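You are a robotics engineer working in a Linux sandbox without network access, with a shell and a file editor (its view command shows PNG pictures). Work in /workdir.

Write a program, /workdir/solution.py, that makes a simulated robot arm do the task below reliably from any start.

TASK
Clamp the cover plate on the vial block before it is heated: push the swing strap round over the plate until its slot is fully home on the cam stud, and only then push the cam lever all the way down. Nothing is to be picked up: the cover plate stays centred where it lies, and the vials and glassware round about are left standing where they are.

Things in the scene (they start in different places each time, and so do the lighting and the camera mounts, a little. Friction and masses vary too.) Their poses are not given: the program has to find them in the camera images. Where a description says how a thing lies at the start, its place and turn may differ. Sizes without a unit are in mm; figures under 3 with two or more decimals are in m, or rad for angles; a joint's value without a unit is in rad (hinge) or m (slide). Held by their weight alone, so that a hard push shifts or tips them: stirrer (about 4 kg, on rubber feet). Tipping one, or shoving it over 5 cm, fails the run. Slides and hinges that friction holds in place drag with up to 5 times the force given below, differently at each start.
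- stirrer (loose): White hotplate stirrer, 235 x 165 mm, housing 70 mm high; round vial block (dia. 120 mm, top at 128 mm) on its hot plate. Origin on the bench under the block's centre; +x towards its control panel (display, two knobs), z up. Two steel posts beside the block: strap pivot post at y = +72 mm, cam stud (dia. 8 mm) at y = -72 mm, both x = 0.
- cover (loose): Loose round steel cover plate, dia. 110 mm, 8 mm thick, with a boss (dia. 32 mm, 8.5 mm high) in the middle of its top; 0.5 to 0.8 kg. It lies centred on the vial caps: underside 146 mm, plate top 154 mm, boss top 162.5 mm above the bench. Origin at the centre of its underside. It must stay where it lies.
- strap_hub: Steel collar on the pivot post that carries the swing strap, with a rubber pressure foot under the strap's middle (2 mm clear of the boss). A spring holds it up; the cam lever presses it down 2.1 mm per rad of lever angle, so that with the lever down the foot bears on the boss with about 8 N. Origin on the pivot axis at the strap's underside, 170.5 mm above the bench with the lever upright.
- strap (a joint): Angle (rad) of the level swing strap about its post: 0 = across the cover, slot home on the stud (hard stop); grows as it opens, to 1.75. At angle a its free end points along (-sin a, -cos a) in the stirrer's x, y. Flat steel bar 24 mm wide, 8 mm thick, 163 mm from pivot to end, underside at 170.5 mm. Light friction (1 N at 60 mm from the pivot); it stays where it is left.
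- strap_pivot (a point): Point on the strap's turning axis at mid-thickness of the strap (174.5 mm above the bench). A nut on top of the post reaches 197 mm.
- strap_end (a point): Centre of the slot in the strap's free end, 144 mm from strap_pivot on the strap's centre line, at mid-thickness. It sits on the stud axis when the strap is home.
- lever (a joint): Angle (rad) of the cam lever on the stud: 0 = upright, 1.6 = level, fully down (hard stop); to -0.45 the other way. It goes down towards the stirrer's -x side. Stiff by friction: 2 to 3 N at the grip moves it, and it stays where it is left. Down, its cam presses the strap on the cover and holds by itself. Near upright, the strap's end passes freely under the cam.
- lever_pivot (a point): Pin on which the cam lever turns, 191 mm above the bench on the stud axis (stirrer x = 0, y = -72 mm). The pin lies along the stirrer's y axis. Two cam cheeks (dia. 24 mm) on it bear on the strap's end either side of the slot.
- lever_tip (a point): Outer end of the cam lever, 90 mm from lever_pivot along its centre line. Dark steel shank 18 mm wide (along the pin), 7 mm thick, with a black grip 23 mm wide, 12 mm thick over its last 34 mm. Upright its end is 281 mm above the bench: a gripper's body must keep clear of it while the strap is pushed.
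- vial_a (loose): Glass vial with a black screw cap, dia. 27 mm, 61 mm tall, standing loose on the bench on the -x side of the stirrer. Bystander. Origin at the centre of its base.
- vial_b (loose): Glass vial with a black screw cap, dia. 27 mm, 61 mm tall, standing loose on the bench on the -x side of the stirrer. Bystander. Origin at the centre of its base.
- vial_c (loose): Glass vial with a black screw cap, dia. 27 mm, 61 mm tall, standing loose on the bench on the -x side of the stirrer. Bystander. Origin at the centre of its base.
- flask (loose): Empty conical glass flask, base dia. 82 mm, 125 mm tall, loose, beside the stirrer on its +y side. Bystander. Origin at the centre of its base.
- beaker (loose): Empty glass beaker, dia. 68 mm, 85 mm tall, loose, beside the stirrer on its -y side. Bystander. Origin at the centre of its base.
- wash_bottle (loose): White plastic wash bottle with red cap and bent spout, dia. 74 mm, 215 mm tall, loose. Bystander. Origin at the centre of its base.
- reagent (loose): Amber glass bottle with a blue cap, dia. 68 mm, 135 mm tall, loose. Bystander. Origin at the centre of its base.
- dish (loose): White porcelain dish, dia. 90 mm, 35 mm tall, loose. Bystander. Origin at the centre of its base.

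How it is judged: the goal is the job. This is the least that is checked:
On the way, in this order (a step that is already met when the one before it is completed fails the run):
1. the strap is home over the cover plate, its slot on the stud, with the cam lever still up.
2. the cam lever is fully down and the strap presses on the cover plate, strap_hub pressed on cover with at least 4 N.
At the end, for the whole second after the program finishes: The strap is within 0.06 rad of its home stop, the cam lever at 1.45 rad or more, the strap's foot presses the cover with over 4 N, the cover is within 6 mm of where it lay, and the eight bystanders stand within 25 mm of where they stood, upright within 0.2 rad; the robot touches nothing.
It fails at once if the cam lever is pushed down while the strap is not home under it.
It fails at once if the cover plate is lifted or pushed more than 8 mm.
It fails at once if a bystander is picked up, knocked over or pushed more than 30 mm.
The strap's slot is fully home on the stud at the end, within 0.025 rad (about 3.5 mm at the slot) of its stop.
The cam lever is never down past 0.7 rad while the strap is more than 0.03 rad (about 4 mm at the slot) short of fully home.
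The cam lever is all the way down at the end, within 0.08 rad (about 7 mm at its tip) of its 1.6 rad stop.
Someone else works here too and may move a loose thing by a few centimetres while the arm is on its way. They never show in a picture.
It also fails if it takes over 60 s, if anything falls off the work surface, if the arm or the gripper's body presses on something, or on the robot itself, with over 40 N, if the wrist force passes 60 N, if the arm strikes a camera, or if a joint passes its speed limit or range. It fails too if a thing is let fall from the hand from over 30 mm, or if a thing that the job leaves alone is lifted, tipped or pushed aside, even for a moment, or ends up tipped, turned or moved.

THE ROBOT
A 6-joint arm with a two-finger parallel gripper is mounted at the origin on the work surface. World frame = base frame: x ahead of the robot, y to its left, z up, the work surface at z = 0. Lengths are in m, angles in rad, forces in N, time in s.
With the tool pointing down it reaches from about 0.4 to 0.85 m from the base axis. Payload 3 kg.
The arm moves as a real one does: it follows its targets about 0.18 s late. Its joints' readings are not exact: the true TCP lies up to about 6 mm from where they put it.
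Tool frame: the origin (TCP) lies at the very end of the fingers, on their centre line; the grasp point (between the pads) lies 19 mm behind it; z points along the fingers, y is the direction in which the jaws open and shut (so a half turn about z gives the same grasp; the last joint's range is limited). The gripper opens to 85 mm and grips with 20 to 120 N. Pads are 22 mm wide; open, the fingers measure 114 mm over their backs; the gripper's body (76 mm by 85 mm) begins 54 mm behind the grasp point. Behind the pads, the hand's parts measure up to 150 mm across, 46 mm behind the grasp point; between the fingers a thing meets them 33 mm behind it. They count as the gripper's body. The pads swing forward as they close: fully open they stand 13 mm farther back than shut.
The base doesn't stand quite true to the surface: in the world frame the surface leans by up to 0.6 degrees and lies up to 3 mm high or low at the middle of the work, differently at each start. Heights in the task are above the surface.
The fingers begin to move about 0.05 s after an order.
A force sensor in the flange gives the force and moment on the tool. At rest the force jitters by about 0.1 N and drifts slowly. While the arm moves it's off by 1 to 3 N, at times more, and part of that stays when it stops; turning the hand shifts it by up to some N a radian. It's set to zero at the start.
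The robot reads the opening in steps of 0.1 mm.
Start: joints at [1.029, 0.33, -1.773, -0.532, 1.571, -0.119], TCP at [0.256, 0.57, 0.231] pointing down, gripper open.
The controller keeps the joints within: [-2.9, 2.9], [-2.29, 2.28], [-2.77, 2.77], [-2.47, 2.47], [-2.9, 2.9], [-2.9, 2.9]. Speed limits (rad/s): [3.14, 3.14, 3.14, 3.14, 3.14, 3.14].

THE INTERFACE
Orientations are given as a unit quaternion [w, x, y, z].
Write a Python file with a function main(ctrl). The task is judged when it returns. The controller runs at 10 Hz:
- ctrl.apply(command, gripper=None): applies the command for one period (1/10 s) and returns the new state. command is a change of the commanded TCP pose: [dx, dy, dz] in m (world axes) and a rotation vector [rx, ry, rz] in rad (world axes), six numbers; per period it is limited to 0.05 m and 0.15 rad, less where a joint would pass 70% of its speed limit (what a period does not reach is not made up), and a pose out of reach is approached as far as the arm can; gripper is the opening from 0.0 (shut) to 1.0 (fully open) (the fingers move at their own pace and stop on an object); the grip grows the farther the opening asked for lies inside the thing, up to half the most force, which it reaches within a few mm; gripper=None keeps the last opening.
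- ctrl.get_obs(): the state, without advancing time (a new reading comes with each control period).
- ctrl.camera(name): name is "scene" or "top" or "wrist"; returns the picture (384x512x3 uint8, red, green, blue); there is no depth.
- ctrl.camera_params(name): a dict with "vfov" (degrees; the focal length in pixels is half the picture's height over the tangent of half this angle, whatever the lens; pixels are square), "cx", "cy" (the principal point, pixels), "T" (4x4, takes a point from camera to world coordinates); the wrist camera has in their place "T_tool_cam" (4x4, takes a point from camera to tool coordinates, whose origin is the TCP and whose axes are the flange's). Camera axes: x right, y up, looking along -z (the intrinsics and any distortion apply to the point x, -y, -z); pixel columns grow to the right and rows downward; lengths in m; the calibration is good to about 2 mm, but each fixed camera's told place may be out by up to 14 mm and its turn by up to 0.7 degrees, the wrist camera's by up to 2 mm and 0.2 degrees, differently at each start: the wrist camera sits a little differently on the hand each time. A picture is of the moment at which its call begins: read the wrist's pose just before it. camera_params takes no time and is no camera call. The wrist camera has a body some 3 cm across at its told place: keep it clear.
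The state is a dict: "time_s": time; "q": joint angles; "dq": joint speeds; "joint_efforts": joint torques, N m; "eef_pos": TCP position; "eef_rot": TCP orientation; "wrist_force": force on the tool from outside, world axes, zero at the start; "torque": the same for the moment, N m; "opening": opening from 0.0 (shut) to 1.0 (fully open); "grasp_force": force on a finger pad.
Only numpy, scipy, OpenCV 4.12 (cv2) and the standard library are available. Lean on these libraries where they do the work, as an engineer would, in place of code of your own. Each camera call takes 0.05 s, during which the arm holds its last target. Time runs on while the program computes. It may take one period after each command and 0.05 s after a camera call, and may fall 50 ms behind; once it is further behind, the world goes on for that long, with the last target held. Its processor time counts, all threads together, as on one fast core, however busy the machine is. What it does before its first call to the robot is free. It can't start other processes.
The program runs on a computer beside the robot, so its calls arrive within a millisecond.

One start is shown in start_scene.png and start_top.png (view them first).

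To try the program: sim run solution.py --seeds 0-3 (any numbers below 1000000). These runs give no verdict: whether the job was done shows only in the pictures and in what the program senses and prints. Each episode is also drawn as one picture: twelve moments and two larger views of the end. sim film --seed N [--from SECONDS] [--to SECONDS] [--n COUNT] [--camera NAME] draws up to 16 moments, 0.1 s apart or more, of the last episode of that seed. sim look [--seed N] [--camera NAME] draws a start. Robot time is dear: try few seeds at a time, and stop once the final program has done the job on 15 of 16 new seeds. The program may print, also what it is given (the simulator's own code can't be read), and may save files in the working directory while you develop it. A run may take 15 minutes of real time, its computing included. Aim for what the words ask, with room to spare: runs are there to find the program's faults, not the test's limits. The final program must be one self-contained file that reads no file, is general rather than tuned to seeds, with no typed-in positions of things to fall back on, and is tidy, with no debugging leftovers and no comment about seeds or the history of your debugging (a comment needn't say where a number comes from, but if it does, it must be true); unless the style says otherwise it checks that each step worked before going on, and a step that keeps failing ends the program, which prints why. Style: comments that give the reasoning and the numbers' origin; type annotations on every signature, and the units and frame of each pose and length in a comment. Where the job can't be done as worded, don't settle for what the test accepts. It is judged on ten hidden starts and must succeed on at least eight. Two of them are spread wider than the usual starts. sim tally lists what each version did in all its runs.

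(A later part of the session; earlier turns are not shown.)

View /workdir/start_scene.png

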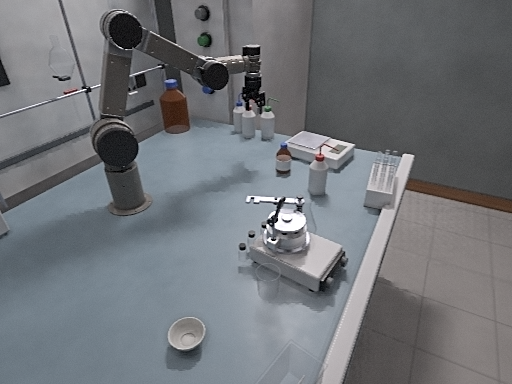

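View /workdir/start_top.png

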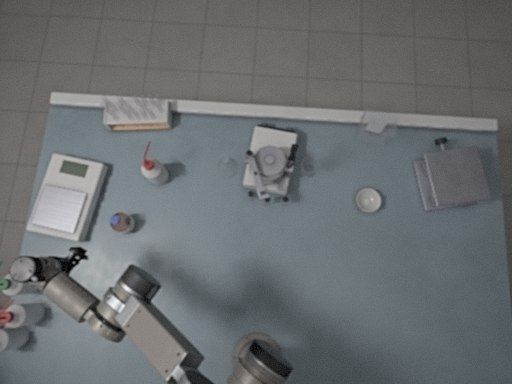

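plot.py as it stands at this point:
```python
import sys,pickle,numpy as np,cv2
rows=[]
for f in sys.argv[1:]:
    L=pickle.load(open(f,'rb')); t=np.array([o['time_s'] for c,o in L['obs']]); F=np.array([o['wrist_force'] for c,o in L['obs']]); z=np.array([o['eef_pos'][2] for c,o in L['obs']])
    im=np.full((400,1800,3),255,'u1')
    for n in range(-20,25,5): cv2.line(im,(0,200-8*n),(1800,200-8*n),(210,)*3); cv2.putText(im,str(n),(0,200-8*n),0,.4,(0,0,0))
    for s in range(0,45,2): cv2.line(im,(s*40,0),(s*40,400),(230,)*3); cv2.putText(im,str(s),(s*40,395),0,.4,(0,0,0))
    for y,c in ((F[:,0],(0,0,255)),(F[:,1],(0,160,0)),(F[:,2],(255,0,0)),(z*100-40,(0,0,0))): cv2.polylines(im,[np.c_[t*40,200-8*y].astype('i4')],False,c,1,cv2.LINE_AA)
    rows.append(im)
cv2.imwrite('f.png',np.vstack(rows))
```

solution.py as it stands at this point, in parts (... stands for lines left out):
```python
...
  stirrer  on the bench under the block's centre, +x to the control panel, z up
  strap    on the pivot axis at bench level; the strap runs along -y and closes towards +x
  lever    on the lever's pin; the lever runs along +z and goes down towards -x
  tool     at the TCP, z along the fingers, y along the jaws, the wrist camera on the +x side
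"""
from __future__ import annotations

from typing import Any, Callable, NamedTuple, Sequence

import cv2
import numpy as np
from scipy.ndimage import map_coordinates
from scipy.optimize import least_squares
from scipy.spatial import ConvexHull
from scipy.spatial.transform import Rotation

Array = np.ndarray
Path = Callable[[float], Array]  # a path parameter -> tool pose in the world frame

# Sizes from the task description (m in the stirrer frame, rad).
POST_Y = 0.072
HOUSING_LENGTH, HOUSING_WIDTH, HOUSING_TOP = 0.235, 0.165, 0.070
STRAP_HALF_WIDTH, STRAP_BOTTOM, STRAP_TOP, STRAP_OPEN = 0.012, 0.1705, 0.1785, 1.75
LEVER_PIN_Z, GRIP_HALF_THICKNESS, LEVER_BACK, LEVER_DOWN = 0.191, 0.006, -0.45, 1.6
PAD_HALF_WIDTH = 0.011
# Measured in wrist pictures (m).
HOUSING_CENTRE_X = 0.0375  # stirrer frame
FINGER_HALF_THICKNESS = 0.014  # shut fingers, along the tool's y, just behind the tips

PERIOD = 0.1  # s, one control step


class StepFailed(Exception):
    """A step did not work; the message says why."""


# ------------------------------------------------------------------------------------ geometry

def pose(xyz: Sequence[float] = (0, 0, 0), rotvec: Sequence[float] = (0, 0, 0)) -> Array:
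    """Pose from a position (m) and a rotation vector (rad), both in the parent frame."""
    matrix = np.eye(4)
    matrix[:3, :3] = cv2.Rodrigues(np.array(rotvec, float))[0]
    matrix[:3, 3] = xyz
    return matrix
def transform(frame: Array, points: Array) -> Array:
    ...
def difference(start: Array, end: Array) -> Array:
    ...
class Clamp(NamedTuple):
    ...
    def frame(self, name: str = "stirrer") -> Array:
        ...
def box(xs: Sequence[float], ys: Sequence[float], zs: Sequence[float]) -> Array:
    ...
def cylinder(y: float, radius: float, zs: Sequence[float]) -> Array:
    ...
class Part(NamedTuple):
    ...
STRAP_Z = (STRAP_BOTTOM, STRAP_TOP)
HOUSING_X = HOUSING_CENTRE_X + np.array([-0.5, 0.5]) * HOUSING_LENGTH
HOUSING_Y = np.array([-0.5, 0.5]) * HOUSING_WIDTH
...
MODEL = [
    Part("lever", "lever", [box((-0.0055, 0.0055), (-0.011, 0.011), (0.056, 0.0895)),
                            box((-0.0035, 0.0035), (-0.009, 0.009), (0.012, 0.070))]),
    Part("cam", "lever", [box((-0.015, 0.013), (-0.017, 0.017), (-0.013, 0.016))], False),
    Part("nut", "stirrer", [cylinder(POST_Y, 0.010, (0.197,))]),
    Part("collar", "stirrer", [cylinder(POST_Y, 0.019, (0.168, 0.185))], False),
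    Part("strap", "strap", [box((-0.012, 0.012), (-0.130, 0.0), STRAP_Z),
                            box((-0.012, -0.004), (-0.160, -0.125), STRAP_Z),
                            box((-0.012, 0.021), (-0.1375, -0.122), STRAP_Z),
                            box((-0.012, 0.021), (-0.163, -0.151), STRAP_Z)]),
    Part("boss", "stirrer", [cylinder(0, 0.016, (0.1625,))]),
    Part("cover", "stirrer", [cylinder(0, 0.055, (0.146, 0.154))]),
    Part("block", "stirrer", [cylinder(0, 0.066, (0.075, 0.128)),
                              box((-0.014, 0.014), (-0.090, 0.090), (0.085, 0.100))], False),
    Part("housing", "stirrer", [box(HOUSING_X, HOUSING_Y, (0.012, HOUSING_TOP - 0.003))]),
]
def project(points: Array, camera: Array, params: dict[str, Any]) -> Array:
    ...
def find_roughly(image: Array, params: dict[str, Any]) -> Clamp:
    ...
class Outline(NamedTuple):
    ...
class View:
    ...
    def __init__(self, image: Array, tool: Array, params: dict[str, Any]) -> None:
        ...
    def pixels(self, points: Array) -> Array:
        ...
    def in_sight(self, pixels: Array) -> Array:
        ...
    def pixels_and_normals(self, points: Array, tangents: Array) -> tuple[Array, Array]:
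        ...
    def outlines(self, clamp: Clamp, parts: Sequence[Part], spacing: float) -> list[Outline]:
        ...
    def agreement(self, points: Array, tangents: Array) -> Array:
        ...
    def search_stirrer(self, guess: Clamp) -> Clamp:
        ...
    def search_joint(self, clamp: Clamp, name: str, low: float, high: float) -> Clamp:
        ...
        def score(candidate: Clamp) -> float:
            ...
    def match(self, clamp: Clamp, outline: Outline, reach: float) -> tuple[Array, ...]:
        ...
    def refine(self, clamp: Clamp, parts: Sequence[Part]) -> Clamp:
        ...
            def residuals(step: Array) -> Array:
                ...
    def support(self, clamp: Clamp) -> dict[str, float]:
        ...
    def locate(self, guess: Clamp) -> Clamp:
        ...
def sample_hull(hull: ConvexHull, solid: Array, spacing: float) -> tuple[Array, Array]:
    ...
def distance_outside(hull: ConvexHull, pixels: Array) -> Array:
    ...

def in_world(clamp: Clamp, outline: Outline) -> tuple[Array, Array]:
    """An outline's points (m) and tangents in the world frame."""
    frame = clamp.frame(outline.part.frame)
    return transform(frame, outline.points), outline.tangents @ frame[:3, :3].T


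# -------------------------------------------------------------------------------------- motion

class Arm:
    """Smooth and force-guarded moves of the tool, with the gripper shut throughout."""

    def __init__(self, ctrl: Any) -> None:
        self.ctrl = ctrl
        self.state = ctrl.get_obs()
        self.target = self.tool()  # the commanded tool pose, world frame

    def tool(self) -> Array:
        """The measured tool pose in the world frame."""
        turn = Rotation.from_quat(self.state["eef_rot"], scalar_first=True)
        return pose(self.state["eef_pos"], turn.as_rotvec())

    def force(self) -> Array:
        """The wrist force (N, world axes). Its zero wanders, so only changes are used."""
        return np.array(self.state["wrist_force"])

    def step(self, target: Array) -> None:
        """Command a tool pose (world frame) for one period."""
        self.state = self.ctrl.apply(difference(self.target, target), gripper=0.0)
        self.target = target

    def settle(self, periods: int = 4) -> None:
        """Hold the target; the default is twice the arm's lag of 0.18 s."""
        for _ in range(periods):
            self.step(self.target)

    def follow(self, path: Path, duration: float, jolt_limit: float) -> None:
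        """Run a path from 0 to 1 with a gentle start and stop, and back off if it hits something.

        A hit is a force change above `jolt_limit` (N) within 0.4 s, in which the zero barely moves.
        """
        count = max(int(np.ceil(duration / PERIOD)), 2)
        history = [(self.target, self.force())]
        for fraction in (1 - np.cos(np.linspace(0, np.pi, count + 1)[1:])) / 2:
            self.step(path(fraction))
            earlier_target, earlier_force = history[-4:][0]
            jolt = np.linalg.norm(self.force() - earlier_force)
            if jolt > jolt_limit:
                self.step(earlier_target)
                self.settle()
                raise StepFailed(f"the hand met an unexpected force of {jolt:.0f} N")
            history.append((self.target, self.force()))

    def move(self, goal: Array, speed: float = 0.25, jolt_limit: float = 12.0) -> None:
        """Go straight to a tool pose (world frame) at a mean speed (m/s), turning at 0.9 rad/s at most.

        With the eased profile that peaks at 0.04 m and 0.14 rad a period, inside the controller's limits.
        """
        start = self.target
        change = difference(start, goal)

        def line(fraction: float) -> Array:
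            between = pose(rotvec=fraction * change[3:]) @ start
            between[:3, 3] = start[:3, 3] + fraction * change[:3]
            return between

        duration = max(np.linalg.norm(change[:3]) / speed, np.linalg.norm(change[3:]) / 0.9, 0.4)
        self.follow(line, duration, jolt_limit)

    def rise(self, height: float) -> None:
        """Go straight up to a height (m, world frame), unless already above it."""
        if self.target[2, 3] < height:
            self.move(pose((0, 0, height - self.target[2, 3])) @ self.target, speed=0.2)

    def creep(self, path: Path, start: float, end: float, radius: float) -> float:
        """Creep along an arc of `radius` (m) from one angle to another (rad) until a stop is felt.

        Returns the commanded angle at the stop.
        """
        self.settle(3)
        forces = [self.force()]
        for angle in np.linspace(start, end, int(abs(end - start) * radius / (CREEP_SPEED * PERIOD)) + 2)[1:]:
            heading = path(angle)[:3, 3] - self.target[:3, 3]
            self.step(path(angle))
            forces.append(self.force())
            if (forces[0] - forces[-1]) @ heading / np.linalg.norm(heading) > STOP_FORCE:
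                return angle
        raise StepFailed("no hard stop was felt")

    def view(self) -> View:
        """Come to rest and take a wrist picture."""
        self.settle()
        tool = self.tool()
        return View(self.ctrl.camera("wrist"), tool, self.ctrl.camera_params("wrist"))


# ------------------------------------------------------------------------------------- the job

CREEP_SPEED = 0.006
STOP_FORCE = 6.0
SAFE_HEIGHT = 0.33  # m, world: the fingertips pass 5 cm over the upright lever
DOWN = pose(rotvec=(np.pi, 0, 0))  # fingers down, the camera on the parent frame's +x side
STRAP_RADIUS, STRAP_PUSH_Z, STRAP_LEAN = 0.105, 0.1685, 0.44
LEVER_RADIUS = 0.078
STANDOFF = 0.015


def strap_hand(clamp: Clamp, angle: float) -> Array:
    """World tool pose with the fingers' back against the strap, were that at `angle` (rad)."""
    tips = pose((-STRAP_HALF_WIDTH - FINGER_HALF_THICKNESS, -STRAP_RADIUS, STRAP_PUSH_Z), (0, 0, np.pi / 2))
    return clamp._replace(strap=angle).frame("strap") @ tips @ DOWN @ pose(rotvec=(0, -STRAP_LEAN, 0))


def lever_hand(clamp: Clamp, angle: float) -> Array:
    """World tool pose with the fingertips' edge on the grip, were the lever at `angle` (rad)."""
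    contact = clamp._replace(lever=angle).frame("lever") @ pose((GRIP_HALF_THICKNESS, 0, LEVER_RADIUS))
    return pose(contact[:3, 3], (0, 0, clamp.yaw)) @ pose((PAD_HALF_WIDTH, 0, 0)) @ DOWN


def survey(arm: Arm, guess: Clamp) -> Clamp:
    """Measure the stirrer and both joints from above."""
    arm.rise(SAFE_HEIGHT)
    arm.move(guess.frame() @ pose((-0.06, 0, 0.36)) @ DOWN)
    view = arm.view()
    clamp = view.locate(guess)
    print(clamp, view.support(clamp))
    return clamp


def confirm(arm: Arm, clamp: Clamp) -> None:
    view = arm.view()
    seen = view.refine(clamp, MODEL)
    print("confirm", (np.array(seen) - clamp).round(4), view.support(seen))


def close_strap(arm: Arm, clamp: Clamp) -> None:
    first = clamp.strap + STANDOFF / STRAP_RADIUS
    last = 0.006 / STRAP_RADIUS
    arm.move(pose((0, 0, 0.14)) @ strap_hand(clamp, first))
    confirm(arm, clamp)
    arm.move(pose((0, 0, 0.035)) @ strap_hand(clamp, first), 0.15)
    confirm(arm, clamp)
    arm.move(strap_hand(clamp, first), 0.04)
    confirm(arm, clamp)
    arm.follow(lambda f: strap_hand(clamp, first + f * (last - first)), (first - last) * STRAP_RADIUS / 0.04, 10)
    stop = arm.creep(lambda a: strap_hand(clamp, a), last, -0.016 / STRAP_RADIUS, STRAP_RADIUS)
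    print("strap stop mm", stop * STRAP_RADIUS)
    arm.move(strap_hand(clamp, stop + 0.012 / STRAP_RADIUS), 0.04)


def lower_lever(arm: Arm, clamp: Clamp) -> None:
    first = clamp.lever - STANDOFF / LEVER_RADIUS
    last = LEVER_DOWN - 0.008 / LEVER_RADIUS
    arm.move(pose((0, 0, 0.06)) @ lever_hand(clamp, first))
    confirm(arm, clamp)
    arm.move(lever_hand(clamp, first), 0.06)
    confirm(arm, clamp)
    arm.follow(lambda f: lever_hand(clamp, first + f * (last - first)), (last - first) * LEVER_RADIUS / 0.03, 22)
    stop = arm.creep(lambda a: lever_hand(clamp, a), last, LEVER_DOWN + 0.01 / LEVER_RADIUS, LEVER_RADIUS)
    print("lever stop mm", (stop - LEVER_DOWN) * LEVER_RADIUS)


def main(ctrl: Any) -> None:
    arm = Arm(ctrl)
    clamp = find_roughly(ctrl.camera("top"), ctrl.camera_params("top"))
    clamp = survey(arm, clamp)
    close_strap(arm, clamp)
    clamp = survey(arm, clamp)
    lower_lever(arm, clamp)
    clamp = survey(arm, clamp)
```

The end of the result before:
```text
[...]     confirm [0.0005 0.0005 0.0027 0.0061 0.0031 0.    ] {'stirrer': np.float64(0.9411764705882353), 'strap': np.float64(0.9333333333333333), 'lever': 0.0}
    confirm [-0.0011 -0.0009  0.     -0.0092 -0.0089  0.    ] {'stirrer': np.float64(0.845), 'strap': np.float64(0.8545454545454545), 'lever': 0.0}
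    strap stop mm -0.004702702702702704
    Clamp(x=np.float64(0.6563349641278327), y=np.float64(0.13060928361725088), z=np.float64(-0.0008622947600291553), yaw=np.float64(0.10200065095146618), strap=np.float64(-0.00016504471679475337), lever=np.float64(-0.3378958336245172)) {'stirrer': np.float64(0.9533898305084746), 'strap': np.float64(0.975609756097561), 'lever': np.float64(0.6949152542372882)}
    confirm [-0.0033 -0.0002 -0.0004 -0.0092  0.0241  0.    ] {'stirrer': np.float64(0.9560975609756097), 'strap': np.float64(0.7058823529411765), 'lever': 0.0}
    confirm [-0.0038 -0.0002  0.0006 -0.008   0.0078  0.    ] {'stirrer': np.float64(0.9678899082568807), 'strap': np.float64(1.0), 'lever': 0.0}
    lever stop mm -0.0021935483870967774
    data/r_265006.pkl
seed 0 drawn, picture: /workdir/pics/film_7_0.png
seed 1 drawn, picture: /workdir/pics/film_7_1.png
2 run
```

```bash
cd /workdir; python3 plot.py data/r_280834.pkl data/r_265006.pkl; python3 -c "
import pickle,cv2,numpy as np
rows=[]
for f in ('280834','265006'):
    L=pickle.load(open(f'data/r_{f}.pkl','rb')); p=[x[1][...,::-1] for x in L['pics']]; rows+=[np.hstack(p[:4]),np.hstack(p[4:8])]
cv2.imwrite('m.png',np.vstack(rows))"
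```

View /workdir/f.png

View /workdir/m.png

View /workdir/pics/film_7_1.png

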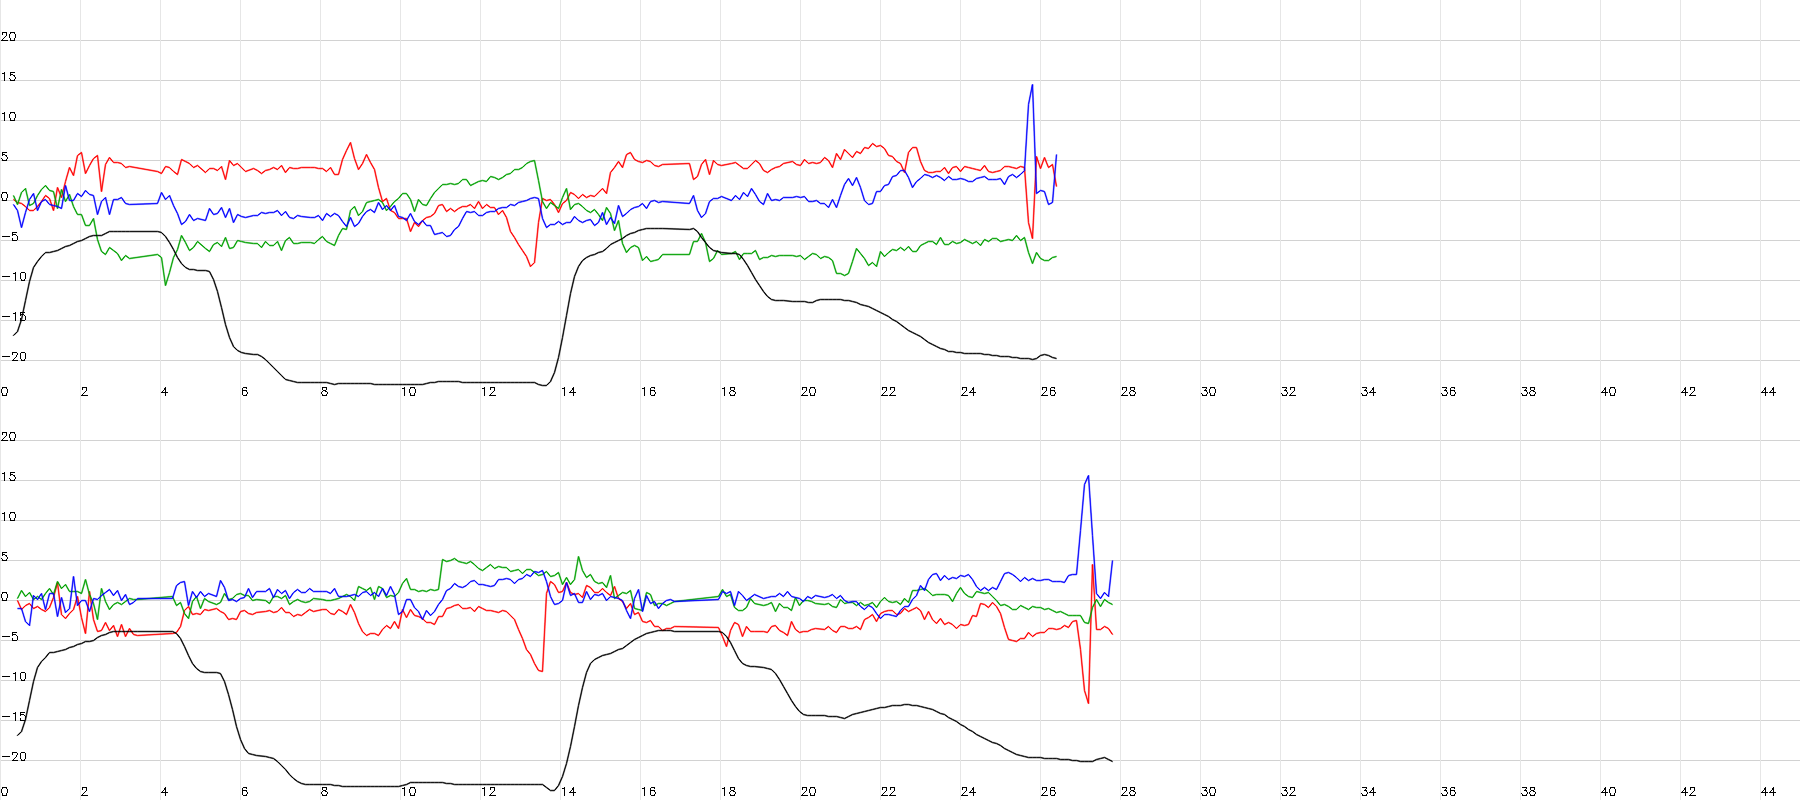

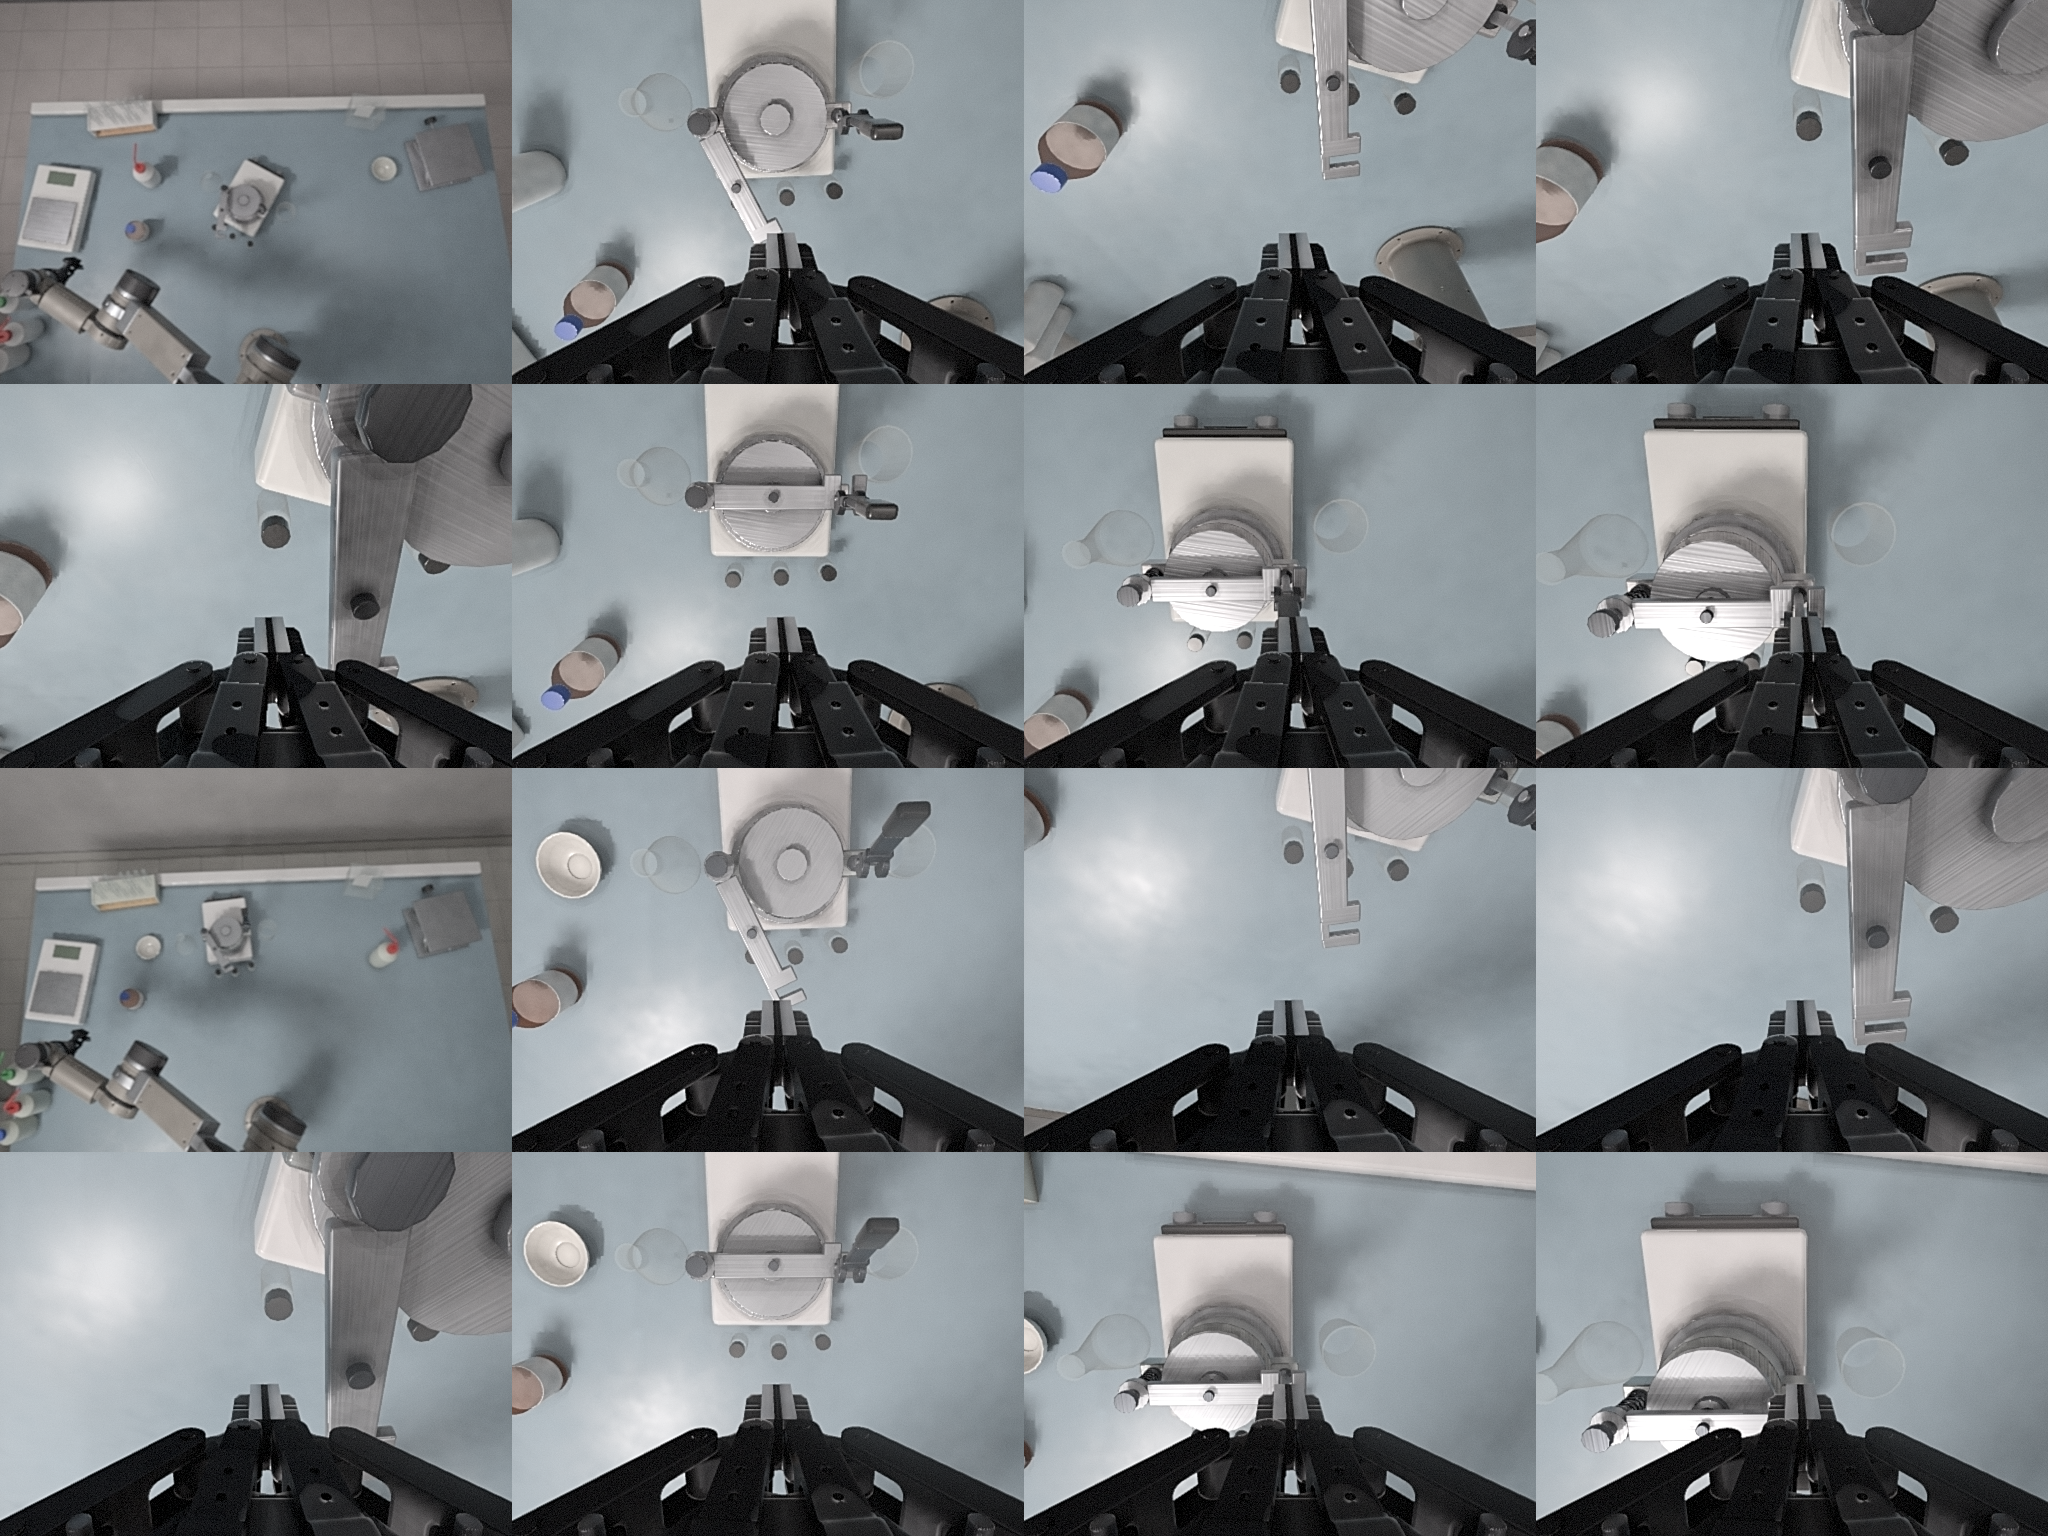

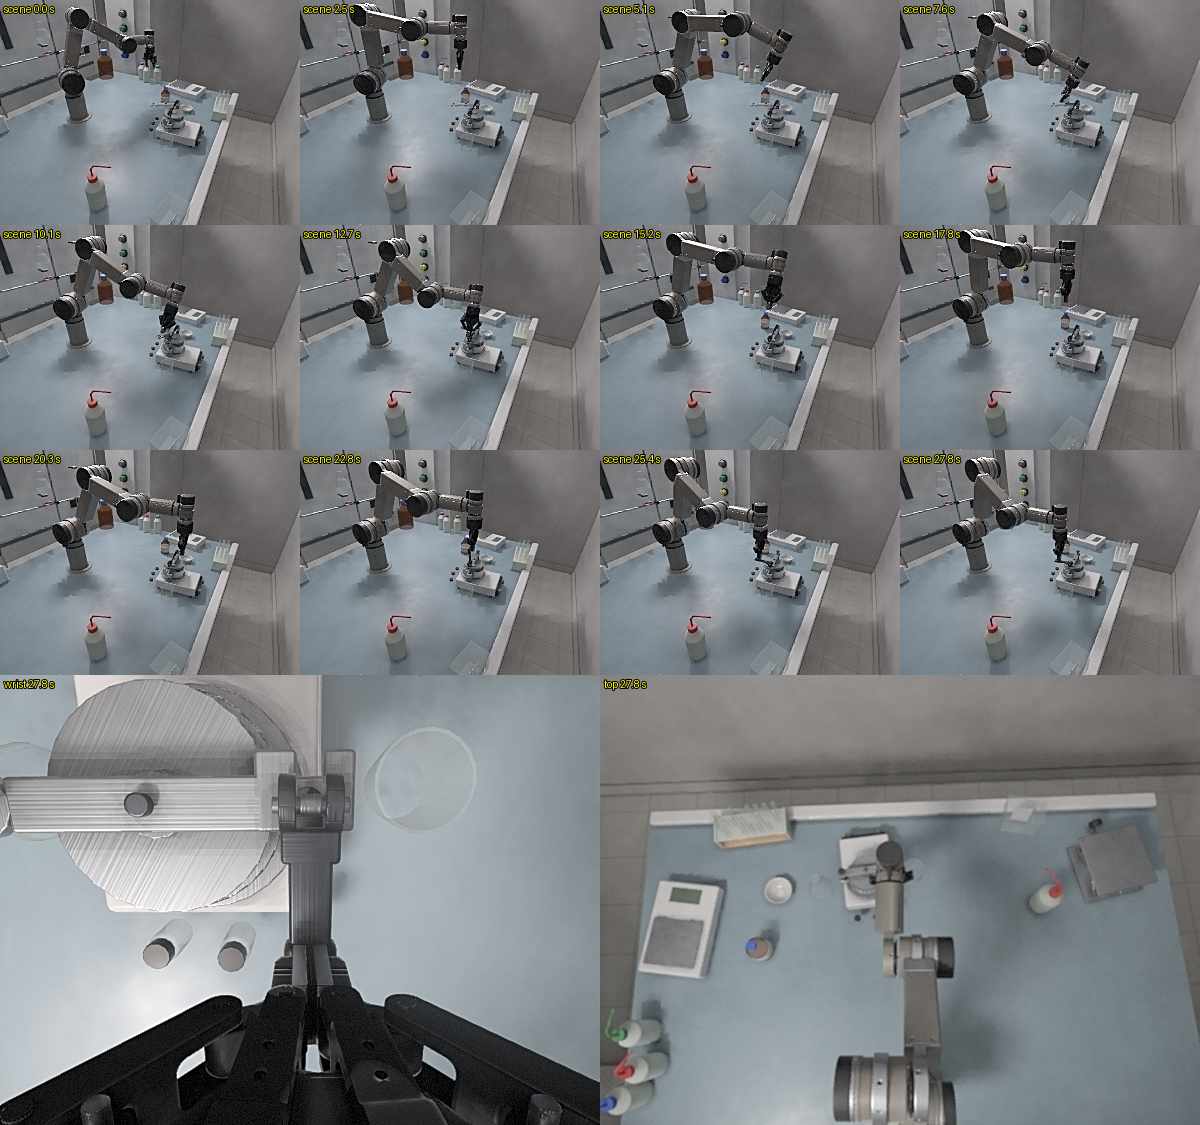

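```bash
cd /workdir; python3 - <<'E'
s=open('solution.py').read()
s=s[:s.index('# -------------------------------------------------------------------------------------- motion')]
s+='''# -------------------------------------------------------------------------------------- motion

class Push(NamedTuple):
    """How one of the two joints is pushed to its hard stop."""

    joint: str  # "strap" or "lever"
    hand: Callable[[Clamp, float], Array]  # world tool pose that touches the part at an angle
    stop: float  # rad, the hard stop
    direction: int  # the sign of the angle's change
    radius: float  # m, from the joint's axis to the fingers
    standoff: float  # m along the arc: how far short of the part the fingers come down
    heights: tuple[float, ...]  # m above that point: where to halt and look on the way down
    creep_speed: float  # m/s, into the stop
    jolt_limit: float  # N: the joint's greatest friction plus the sensor's error, with a margin
    tolerance: float  # rad from the stop that the check in the picture accepts


class Arm:
    """Smooth and force-guarded moves of the tool, with the gripper shut throughout."""

    def __init__(self, ctrl: Any) -> None:
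        self.ctrl = ctrl
        self.state = ctrl.get_obs()
        self.target = self.tool()  # the commanded tool pose, world frame
        # The last 0.4 s of targets and wrist forces (N, world axes). The sensor's zero shifts as
        # the hand turns, so only changes of the force are used.
        self.recent: deque[tuple[Array, Array]] = deque(maxlen=5)

    def tool(self) -> Array:
        """The measured tool pose in the world frame."""
        turn = Rotation.from_quat(self.state["eef_rot"], scalar_first=True)
        return pose(self.state["eef_pos"], turn.as_rotvec())

    def step(self, target: Array, jolt_limit: float = np.inf) -> None:
        """Command a world tool pose for one period; back off if the force jumps past a limit (N)."""
        self.state = self.ctrl.apply(difference(self.target, target), gripper=0.0)
        self.target = target
        self.recent.append((target, np.array(self.state["wrist_force"])))
        earlier_target, earlier_force = self.recent[0]
        jolt = np.linalg.norm(self.recent[-1][1] - earlier_force)
        if jolt > jolt_limit:
            self.hold(earlier_target)
            raise StepFailed(f"the hand met an unexpected force of {jolt:.0f} N")

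    def hold(self, target: Array) -> None:
        """Rest at a nearby world tool pose for twice the arm's lag of 0.18 s."""
        for _ in range(4):
            self.step(target)
        self.recent.clear()  # a load let go of here must not count as a jolt later

    def move(self, goal: Array, speed: float = 0.25) -> None:
        """Go straight to a world tool pose through free space, at a mean speed (m/s).

        Eased, 0.25 m/s and 0.9 rad/s peak at 0.04 m and 0.14 rad a period, just inside the
        controller's limits. The jolt limit of 12 N is four times the sensor's usual error in motion.
        """
        start = self.target
        change = difference(start, goal)
        duration = max(np.linalg.norm(change[:3]) / speed, np.linalg.norm(change[3:]) / 0.9, 0.4)
        phases = np.linspace(0, np.pi, int(np.ceil(duration / PERIOD)) + 1)[1:]
        for fraction in (1 - np.cos(phases)) / 2:
            between = pose(rotvec=fraction * change[3:]) @ start
            between[:3, 3] = start[:3, 3] + fraction * change[:3]
            self.step(between, jolt_limit=12.0)

    def rise(self) -> None:
        """Go straight up to the safe height, unless already above it."""
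        if self.target[2, 3] < SAFE_HEIGHT:
            self.move(raised(self.target, SAFE_HEIGHT - self.target[2, 3]), speed=0.2)

    def view(self) -> View:
        """Come to rest, check that the target was reached, and take a wrist picture."""
        self.hold(self.target)
        tool = self.tool()
        error = np.linalg.norm(tool[:3, 3] - self.target[:3, 3])
        if error > 0.006:  # at rest the arm is otherwise within about 2 mm of its target
            self.target = tool
            raise StepFailed(f"the arm stopped {error * 1000:.0f} mm from its target")
        return View(self.ctrl.camera("wrist"), tool, self.ctrl.camera_params("wrist"))

    def push_to_stop(self, push: Push, clamp: Clamp, gap: float) -> None:
        """Follow a joint's arc from `gap` (m) before its stop until the stop is felt, then let go."""

        def hand(before_stop: float) -> Array:
            return push.hand(clamp, push.stop - push.direction * before_stop / push.radius)

        # Slow down without halting, so that the force at the end of this part is the joint's
        # sliding friction, whatever that is today.
        speed = 0.0  # m/s; it grows by 0.1 m/s each second and shrinks with the distance left
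        while gap > CREEP_FROM:
            speed = min(speed + 0.1 * PERIOD, SWEEP_SPEED, push.creep_speed + 3 * (gap - CREEP_FROM))
            gap -= speed * PERIOD
            self.step(hand(gap), push.jolt_limit)
        friction = np.median([force for _, force in self.recent], axis=0)
        heading = difference(hand(0.001), hand(0.0))[:3] / 0.001
        felt = False
        while gap > -CREEP_BEYOND and not felt:
            gap -= push.creep_speed * PERIOD
            self.step(hand(gap), push.jolt_limit)
            felt = (friction - self.recent[-1][1]) @ heading > STOP_FORCE
        self.hold(hand(gap + 0.012))  # far enough to unload the fingers and rise without rubbing
        if not felt:
            raise StepFailed(f"the {push.joint}'s hard stop was not felt")


# ------------------------------------------------------------------------------------- the job

DOWN = pose(rotvec=(np.pi, 0, 0))  # fingers down, the camera on the parent frame's +x side


def raised(tool: Array, height: float) -> Array:
    """A world pose shifted up by `height` (m)."""
    return pose((0, 0, height)) @ tool


def strap_hand(clamp: Clamp, angle: float) -> Array:
    """World tool pose with the fingers' back against the strap, were that at `angle` (rad).

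    The hand turns with the strap and leans 25 degrees towards its pivot, which keeps the gripper's
    body 2 cm from the upright lever. The tips' lowest corner is then 6 mm below the strap's
    underside and 10 mm above the cover.
    """
    tips = pose((-STRAP_HALF_WIDTH - FINGER_HALF_THICKNESS, -STRAP.radius, STRAP_BOTTOM - 0.0015),
                (0, 0, np.pi / 2))
    lean = pose(rotvec=(0, -np.radians(25), 0))
    return clamp._replace(strap=angle).frame("strap") @ tips @ DOWN @ lean


def lever_hand(clamp: Clamp, angle: float) -> Array:
    """World tool pose with the fingertips' edge on the grip, were the lever at `angle` (rad).

    The hand stays upright: the same edge pushes sideways at first and downwards at the end.
    """
    contact = clamp._replace(lever=angle).frame("lever") @ pose((GRIP_HALF_THICKNESS, 0, LEVER.radius))
    return pose(contact[:3, 3], (0, 0, clamp.yaw)) @ pose((PAD_HALF_WIDTH, 0, 0)) @ DOWN


# At 105 mm the fingers end up between the boss and the cam. The fingers give about 1 mm per 2 N
# sideways, so the strap's stop is met softly. Friction there is at most 5 x 1 N x 60 / 105 = 3 N.
STRAP = Push("strap", strap_hand, stop=0.0, direction=-1, radius=0.105, standoff=0.015,
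             heights=(0.14, 0.035, 0.0), creep_speed=0.006, jolt_limit=12.0, tolerance=0.015)
# 78 mm is on the grip, 12 mm from its end. Lengthwise the fingers are about five times as stiff,
# hence the slower creep. Friction is at most 5 x 3 N.
LEVER = Push("lever", lever_hand, stop=LEVER_DOWN, direction=1, radius=0.078, standoff=0.022,
             heights=(0.07, 0.0), creep_speed=0.003, jolt_limit=22.0, tolerance=0.06)


class Job:
    """The two pushes, each measured before and checked after."""

    def __init__(self, ctrl: Any) -> None:
        self.arm = Arm(ctrl)
        self.clamp = find_roughly(ctrl.camera("top"), ctrl.camera_params("top"))  # the best estimate

    def survey(self) -> None:
        """Measure the stirrer and both joints from above."""
        self.arm.rise()
        for attempt in range(ATTEMPTS):
            # In the stirrer frame (m): the camera, 68 mm ahead of the TCP, is over the cover. Each
            # new attempt is from higher and farther back, for a wider view and other reflections.
            viewpoint = (-0.06 - 0.02 * attempt, 0, 0.36 + 0.03 * attempt)
            self.arm.move(self.clamp.frame() @ pose(viewpoint) @ DOWN)
            view = self.arm.view()
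            found = view.locate(self.clamp._replace(z=0.0))
            support = view.support(found)
            if support["stirrer"] > 0.75:
                self.clamp = found
                # The dark lever shows least: its shank often lies over the equally dark cam.
                if support["strap"] > 0.6 and support["lever"] > 0.45:
                    return
        shares = ", ".join(f"{name} {share:.0%}" for name, share in support.items())
        raise StepFailed(f"the model does not fit the wrist picture (outline found: {shares})")

    def check_unmoved(self) -> None:
        """Make sure that nobody has moved the stirrer since the survey."""
        view = self.arm.view()
        seen = view.refine(self.clamp, MODEL)
        shift = np.hypot(seen.x - self.clamp.x, seen.y - self.clamp.y)
        if shift > 0.007 or view.support(seen)["stirrer"] < 0.55:
            raise StepFailed("the stirrer is no longer where it was")

    def short_of_stop(self, push: Push) -> float:
        """How far (rad) a joint was from its stop at the last survey."""
        return push.direction * (push.stop - getattr(self.clamp, push.joint))

    def push_once(self, push: Push) -> None:
        """Come down behind the part, looking on the way, and push it to its stop."""
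        if push is LEVER and self.short_of_stop(STRAP) > STRAP.tolerance:
            raise StepFailed("the strap is not home, so the lever must stay up")
        gap = max(self.short_of_stop(push), 0) * push.radius + push.standoff  # m along the arc
        start = push.hand(self.clamp, push.stop - push.direction * gap / push.radius)
        for height in push.heights:
            # The nearer to the parts, the slower, so that the force guard can act in time.
            self.arm.move(raised(start, height), speed=min(0.05 + 2.5 * height, 0.25))
            self.check_unmoved()
        self.arm.push_to_stop(push, self.clamp, gap)

    def complete(self, push: Push) -> None:
        """Push until the stop has been both felt and seen."""
        for _ in range(ATTEMPTS):
            problem = None
            try:
                self.push_once(push)
            except StepFailed as failure:
                problem = str(failure)
            self.survey()
            short = self.short_of_stop(push)
            if problem is None and short <= push.tolerance:
                print(f"{push.joint}: stop felt, and seen at {getattr(self.clamp, push.joint):.3f} rad")
                return
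            print(f"{push.joint}: {problem or f'still {short:.3f} rad short of its stop'}")
        raise StepFailed(f"the {push.joint} did not reach its stop in {ATTEMPTS} attempts")


def main(ctrl: Any) -> None:
    """Do the job, or print why not. Each step ends with the hand clear above the stirrer."""
    job = Job(ctrl)
    try:
        job.survey()
        job.complete(STRAP)
        job.complete(LEVER)
    except StepFailed as failure:
        print(f"Stopped: {failure}")
    else:
        print("The cover is clamped.")
'''
s=s.replace("from typing import","from collections import deque\nfrom typing import")
s=s.replace("Path = Callable[[float], Array]  # a path parameter -> tool pose in the world frame\n","")
s=s.replace('''PERIOD = 0.1  # s, one control step
''','''PERIOD = 0.1  # s, one control step
ATTEMPTS = 3  # for each step
SAFE_HEIGHT = 0.33  # m, world: the fingertips pass 5 cm over the upright lever
SWEEP_SPEED = 0.045  # m/s of the fingers along an arc
# A stop is sought from 7 mm before to 14 mm beyond its expected place (m along the arc): the fit
# and the wrist camera's mounting are good to about 4 mm, and the fingers give way under load.
CREEP_FROM, CREEP_BEYOND = 0.007, 0.014
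STOP_FORCE = 5.5  # N on top of the friction: above the sensor's 1 to 3 N, far too little to shift 4 kg
''')
open('solution.py','w').write(s)
w=open('wrap.txt').read()
w=w.replace("    try: _main(C())","""    sv=Job.survey; sp=View.support
    def support(v,c):
        r=sp(v,c); print('   t=%.1f'%ctrl.get_obs()['time_s'],'%.1f %.1f %.1f yaw %.3f strap %.3f lever %.3f'%(c.x*1e3,c.y*1e3,c.z*1e3,*c[3:]),' '.join('%.2f'%x for x in r.values())); L.setdefault('fits',[]).append(tuple(c)); return r
    View.support=support
    try: _main(C())""")
open('wrap.txt','w').write(w)
E
cat solution.py wrap.txt > dev.py; sim run dev.py --seeds 2-7
```

```text
seed 2: ran (30.28 s, 2.83 s of it while the program computed)
  peaks (forces smoothed over 0.04 s; joint_speed as a share of its limit): {'wrist_N': 13.3, 'joint_speed': 0.36}
  printed:
       t=4.9 645.4 52.8 1.0 yaw -0.238 strap 0.991 lever -0.039 0.98 0.99 0.94
       t=6.2 646.8 53.4 2.3 yaw -0.238 strap 0.981 lever -0.038 0.92 0.95 0.68
       t=7.5 646.1 52.3 1.7 yaw -0.231 strap 0.988 lever -0.039 0.80 0.96 0.00
       t=8.8 646.1 52.6 2.8 yaw -0.233 strap 0.998 lever -0.039 0.79 0.61 0.00
       t=17.7 645.7 52.7 0.6 yaw -0.238 strap 0.002 lever -0.038 0.96 0.99 0.89
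    strap: stop felt, and seen at 0.002 rad
       t=18.8 643.8 52.9 -0.7 yaw -0.241 strap 0.004 lever -0.038 0.97 0.78 0.00
       t=20.7 643.3 53.6 0.0 yaw -0.246 strap 0.008 lever -0.038 0.97 0.98 0.00
       t=29.0 645.8 52.6 0.2 yaw -0.236 strap 0.005 lever 1.573 0.96 1.00 0.84
    lever: stop felt, and seen at 1.573 rad
    The cover is clamped.
    data/r_269101.pkl
seed 3: ran (30.93 s, 2.18 s of it while the program computed)
  peaks (forces smoothed over 0.04 s; joint_speed as a share of its limit): {'wrist_N': 13.51, 'joint_speed': 0.37}
  printed:
       t=4.7 621.5 -66.5 -0.6 yaw 0.019 strap 1.268 lever -0.266 0.97 0.95 0.87
       t=5.9 623.3 -65.2 1.2 yaw 0.021 strap 1.280 lever -0.266 0.87 0.92 0.00
       t=7.2 622.7 -66.1 0.5 yaw 0.026 strap 1.286 lever -0.266 0.92 0.95 0.00
       t=8.4 620.9 -67.3 -1.8 yaw 0.024 strap 1.288 lever -0.266 0.63 0.87 0.00
       t=17.8 621.8 -66.5 -0.6 yaw 0.019 strap -0.007 lever -0.267 0.98 0.89 0.93
    strap: stop felt, and seen at -0.007 rad
       t=18.9 620.0 -66.8 0.8 yaw 0.014 strap 0.023 lever -0.267 0.94 0.78 0.00
       t=20.8 620.2 -66.8 0.9 yaw 0.017 strap -0.026 lever -0.267 0.91 0.83 0.00
       t=29.6 621.7 -66.6 -0.7 yaw 0.023 strap 0.005 lever 1.574 0.97 1.00 0.90
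    lever: stop felt, and seen at 1.574 rad
    The cover is clamped.
    data/r_269473.pkl
seed 4: ran (29.74 s, 2.39 s of it while the program computed)
  peaks (forces smoothed over 0.04 s; joint_speed as a share of its limit): {'wrist_N': 12.58, 'joint_speed': 0.49}
  printed:
       t=4.5 676.3 -23.9 1.6 yaw -0.464 strap 1.360 lever -0.105 0.99 0.86 0.78
       t=5.4 674.5 -22.3 -0.5 yaw -0.461 strap 1.357 lever -0.105 0.91 0.95 0.00
       t=6.8 676.6 -23.5 3.0 yaw -0.453 strap 1.374 lever -0.105 0.91 0.97 0.00
       t=8.0 674.8 -23.9 0.9 yaw -0.463 strap 1.369 lever -0.105 0.93 0.99 0.00
       t=17.8 675.9 -23.9 2.6 yaw -0.463 strap -0.015 lever -0.107 0.97 0.97 0.76
    strap: stop felt, and seen at -0.015 rad
       t=18.9 673.8 -23.9 -1.6 yaw -0.464 strap 0.022 lever -0.107 0.88 0.90 0.00
       t=20.8 674.0 -23.7 1.0 yaw -0.467 strap 0.016 lever -0.107 0.91 0.84 0.00
       t=28.4 676.1 -24.5 2.5 yaw -0.458 strap -0.005 lever 1.609 0.97 1.00 0.93
    lever: stop felt, and seen at 1.609 rad
    The cover is clamped.
    data/r_264275.pkl
seed 5: ran (29.24 s, 2.79 s of it while the program computed)
  peaks (forces smoothed over 0.04 s; joint_speed as a share of its limit): {'wrist_N': 13.72, 'joint_speed': 0.38}
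  printed:
       t=4.6 678.2 57.2 -0.2 yaw 0.155 strap 0.834 lever 0.108 0.97 0.97 0.89
       t=6.0 678.5 58.2 -1.2 yaw 0.159 strap 0.824 lever 0.102 0.97 0.83 0.68
       t=7.4 677.9 57.5 -0.8 yaw 0.159 strap 0.835 lever 0.108 0.83 0.96 0.00
       t=8.6 678.2 57.2 -0.7 yaw 0.160 strap 0.847 lever 0.108 0.83 0.85 0.00
       t=16.9 678.4 57.2 0.1 yaw 0.155 strap -0.006 lever 0.109 0.94 0.98 0.98
    strap: stop felt, and seen at -0.006 rad
       t=18.0 676.3 56.6 -2.0 yaw 0.158 strap -0.007 lever 0.058 0.98 0.69 0.60
       t=19.9 676.2 56.9 -1.1 yaw 0.158 strap -0.002 lever 0.109 0.96 0.91 0.00
       t=27.9 678.5 57.0 -0.0 yaw 0.160 strap -0.003 lever 1.592 0.96 1.00 0.84
    lever: stop felt, and seen at 1.592 rad
    The cover is clamped.
    data/r_267557.pkl
seed 6: ran (31.45 s, 3.3 s of it while the program computed)
  peaks (forces smoothed over 0.04 s; joint_speed as a share of its limit): {'wrist_N': 12.81, 'joint_speed': 0.41}
  printed:
       t=4.9 633.4 -24.0 3.7 yaw -0.497 strap 1.234 lever -0.294 0.98 0.86 0.69
       t=6.0 635.3 -23.1 5.3 yaw -0.483 strap 1.237 lever -0.294 0.90 0.94 0.00
       t=7.4 635.0 -24.2 5.8 yaw -0.489 strap 1.245 lever -0.294 0.96 0.97 0.00
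       t=8.7 632.8 -24.4 3.2 yaw -0.505 strap 1.232 lever -0.294 0.88 0.99 0.00
       t=18.4 633.5 -24.3 3.8 yaw -0.492 strap 0.001 lever -0.282 0.99 0.99 0.72
    strap: stop felt, and seen at 0.001 rad
       t=19.6 631.0 -23.3 2.5 yaw -0.504 strap 0.010 lever -0.282 0.94 0.87 0.00
       t=21.6 630.6 -23.7 2.6 yaw -0.497 strap 0.032 lever -0.282 0.90 0.87 0.00
       t=30.1 633.5 -24.5 3.8 yaw -0.489 strap 0.004 lever 1.582 0.94 1.00 0.93
    lever: stop felt, and seen at 1.582 rad
    The cover is clamped.
    data/r_301086.pkl
seed 7: ran (29.71 s, 2.66 s of it while the program computed)
  peaks (forces smoothed over 0.04 s; joint_speed as a share of its limit): {'wrist_N': 11.89, 'joint_speed': 0.37}
  printed:
       t=4.0 576.8 206.9 2.8 yaw -0.147 strap 1.339 lever -0.122 0.97 0.94 0.78
       t=5.1 576.7 206.3 2.4 yaw -0.136 strap 1.324 lever -0.122 0.87 0.93 0.00
       t=6.4 577.0 206.0 3.8 yaw -0.138 strap 1.333 lever -0.122 0.64 0.93 0.00
       t=7.7 575.7 206.3 1.9 yaw -0.159 strap 1.302 lever -0.122 0.64 0.89 0.00
       t=17.1 577.1 206.9 3.4 yaw -0.149 strap -0.004 lever -0.120 0.91 0.98 0.86
    strap: stop felt, and seen at -0.004 rad
       t=18.1 575.1 206.2 3.8 yaw -0.150 strap 0.022 lever -0.120 0.97 0.83 0.00
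       t=20.1 574.9 206.3 4.4 yaw -0.152 strap -0.003 lever -0.120 0.95 0.79 0.00
       t=28.4 577.0 206.6 2.9 yaw -0.144 strap -0.004 lever 1.562 0.96 0.97 0.87
    lever: stop felt, and seen at 1.562 rad
    The cover is clamped.
    data/r_241362.pkl
seed 2 drawn, picture: /workdir/pics/film_13_2.png
seed 3 drawn, picture: /workdir/pics/film_13_3.png
seed 4 drawn, picture: /workdir/pics/film_13_4.png
seed 5 drawn, picture: /workdir/pics/film_13_5.png
seed 6 drawn, picture: /workdir/pics/film_13_6.png
seed 7 drawn, picture: /workdir/pics/film_13_7.png
6 run
```

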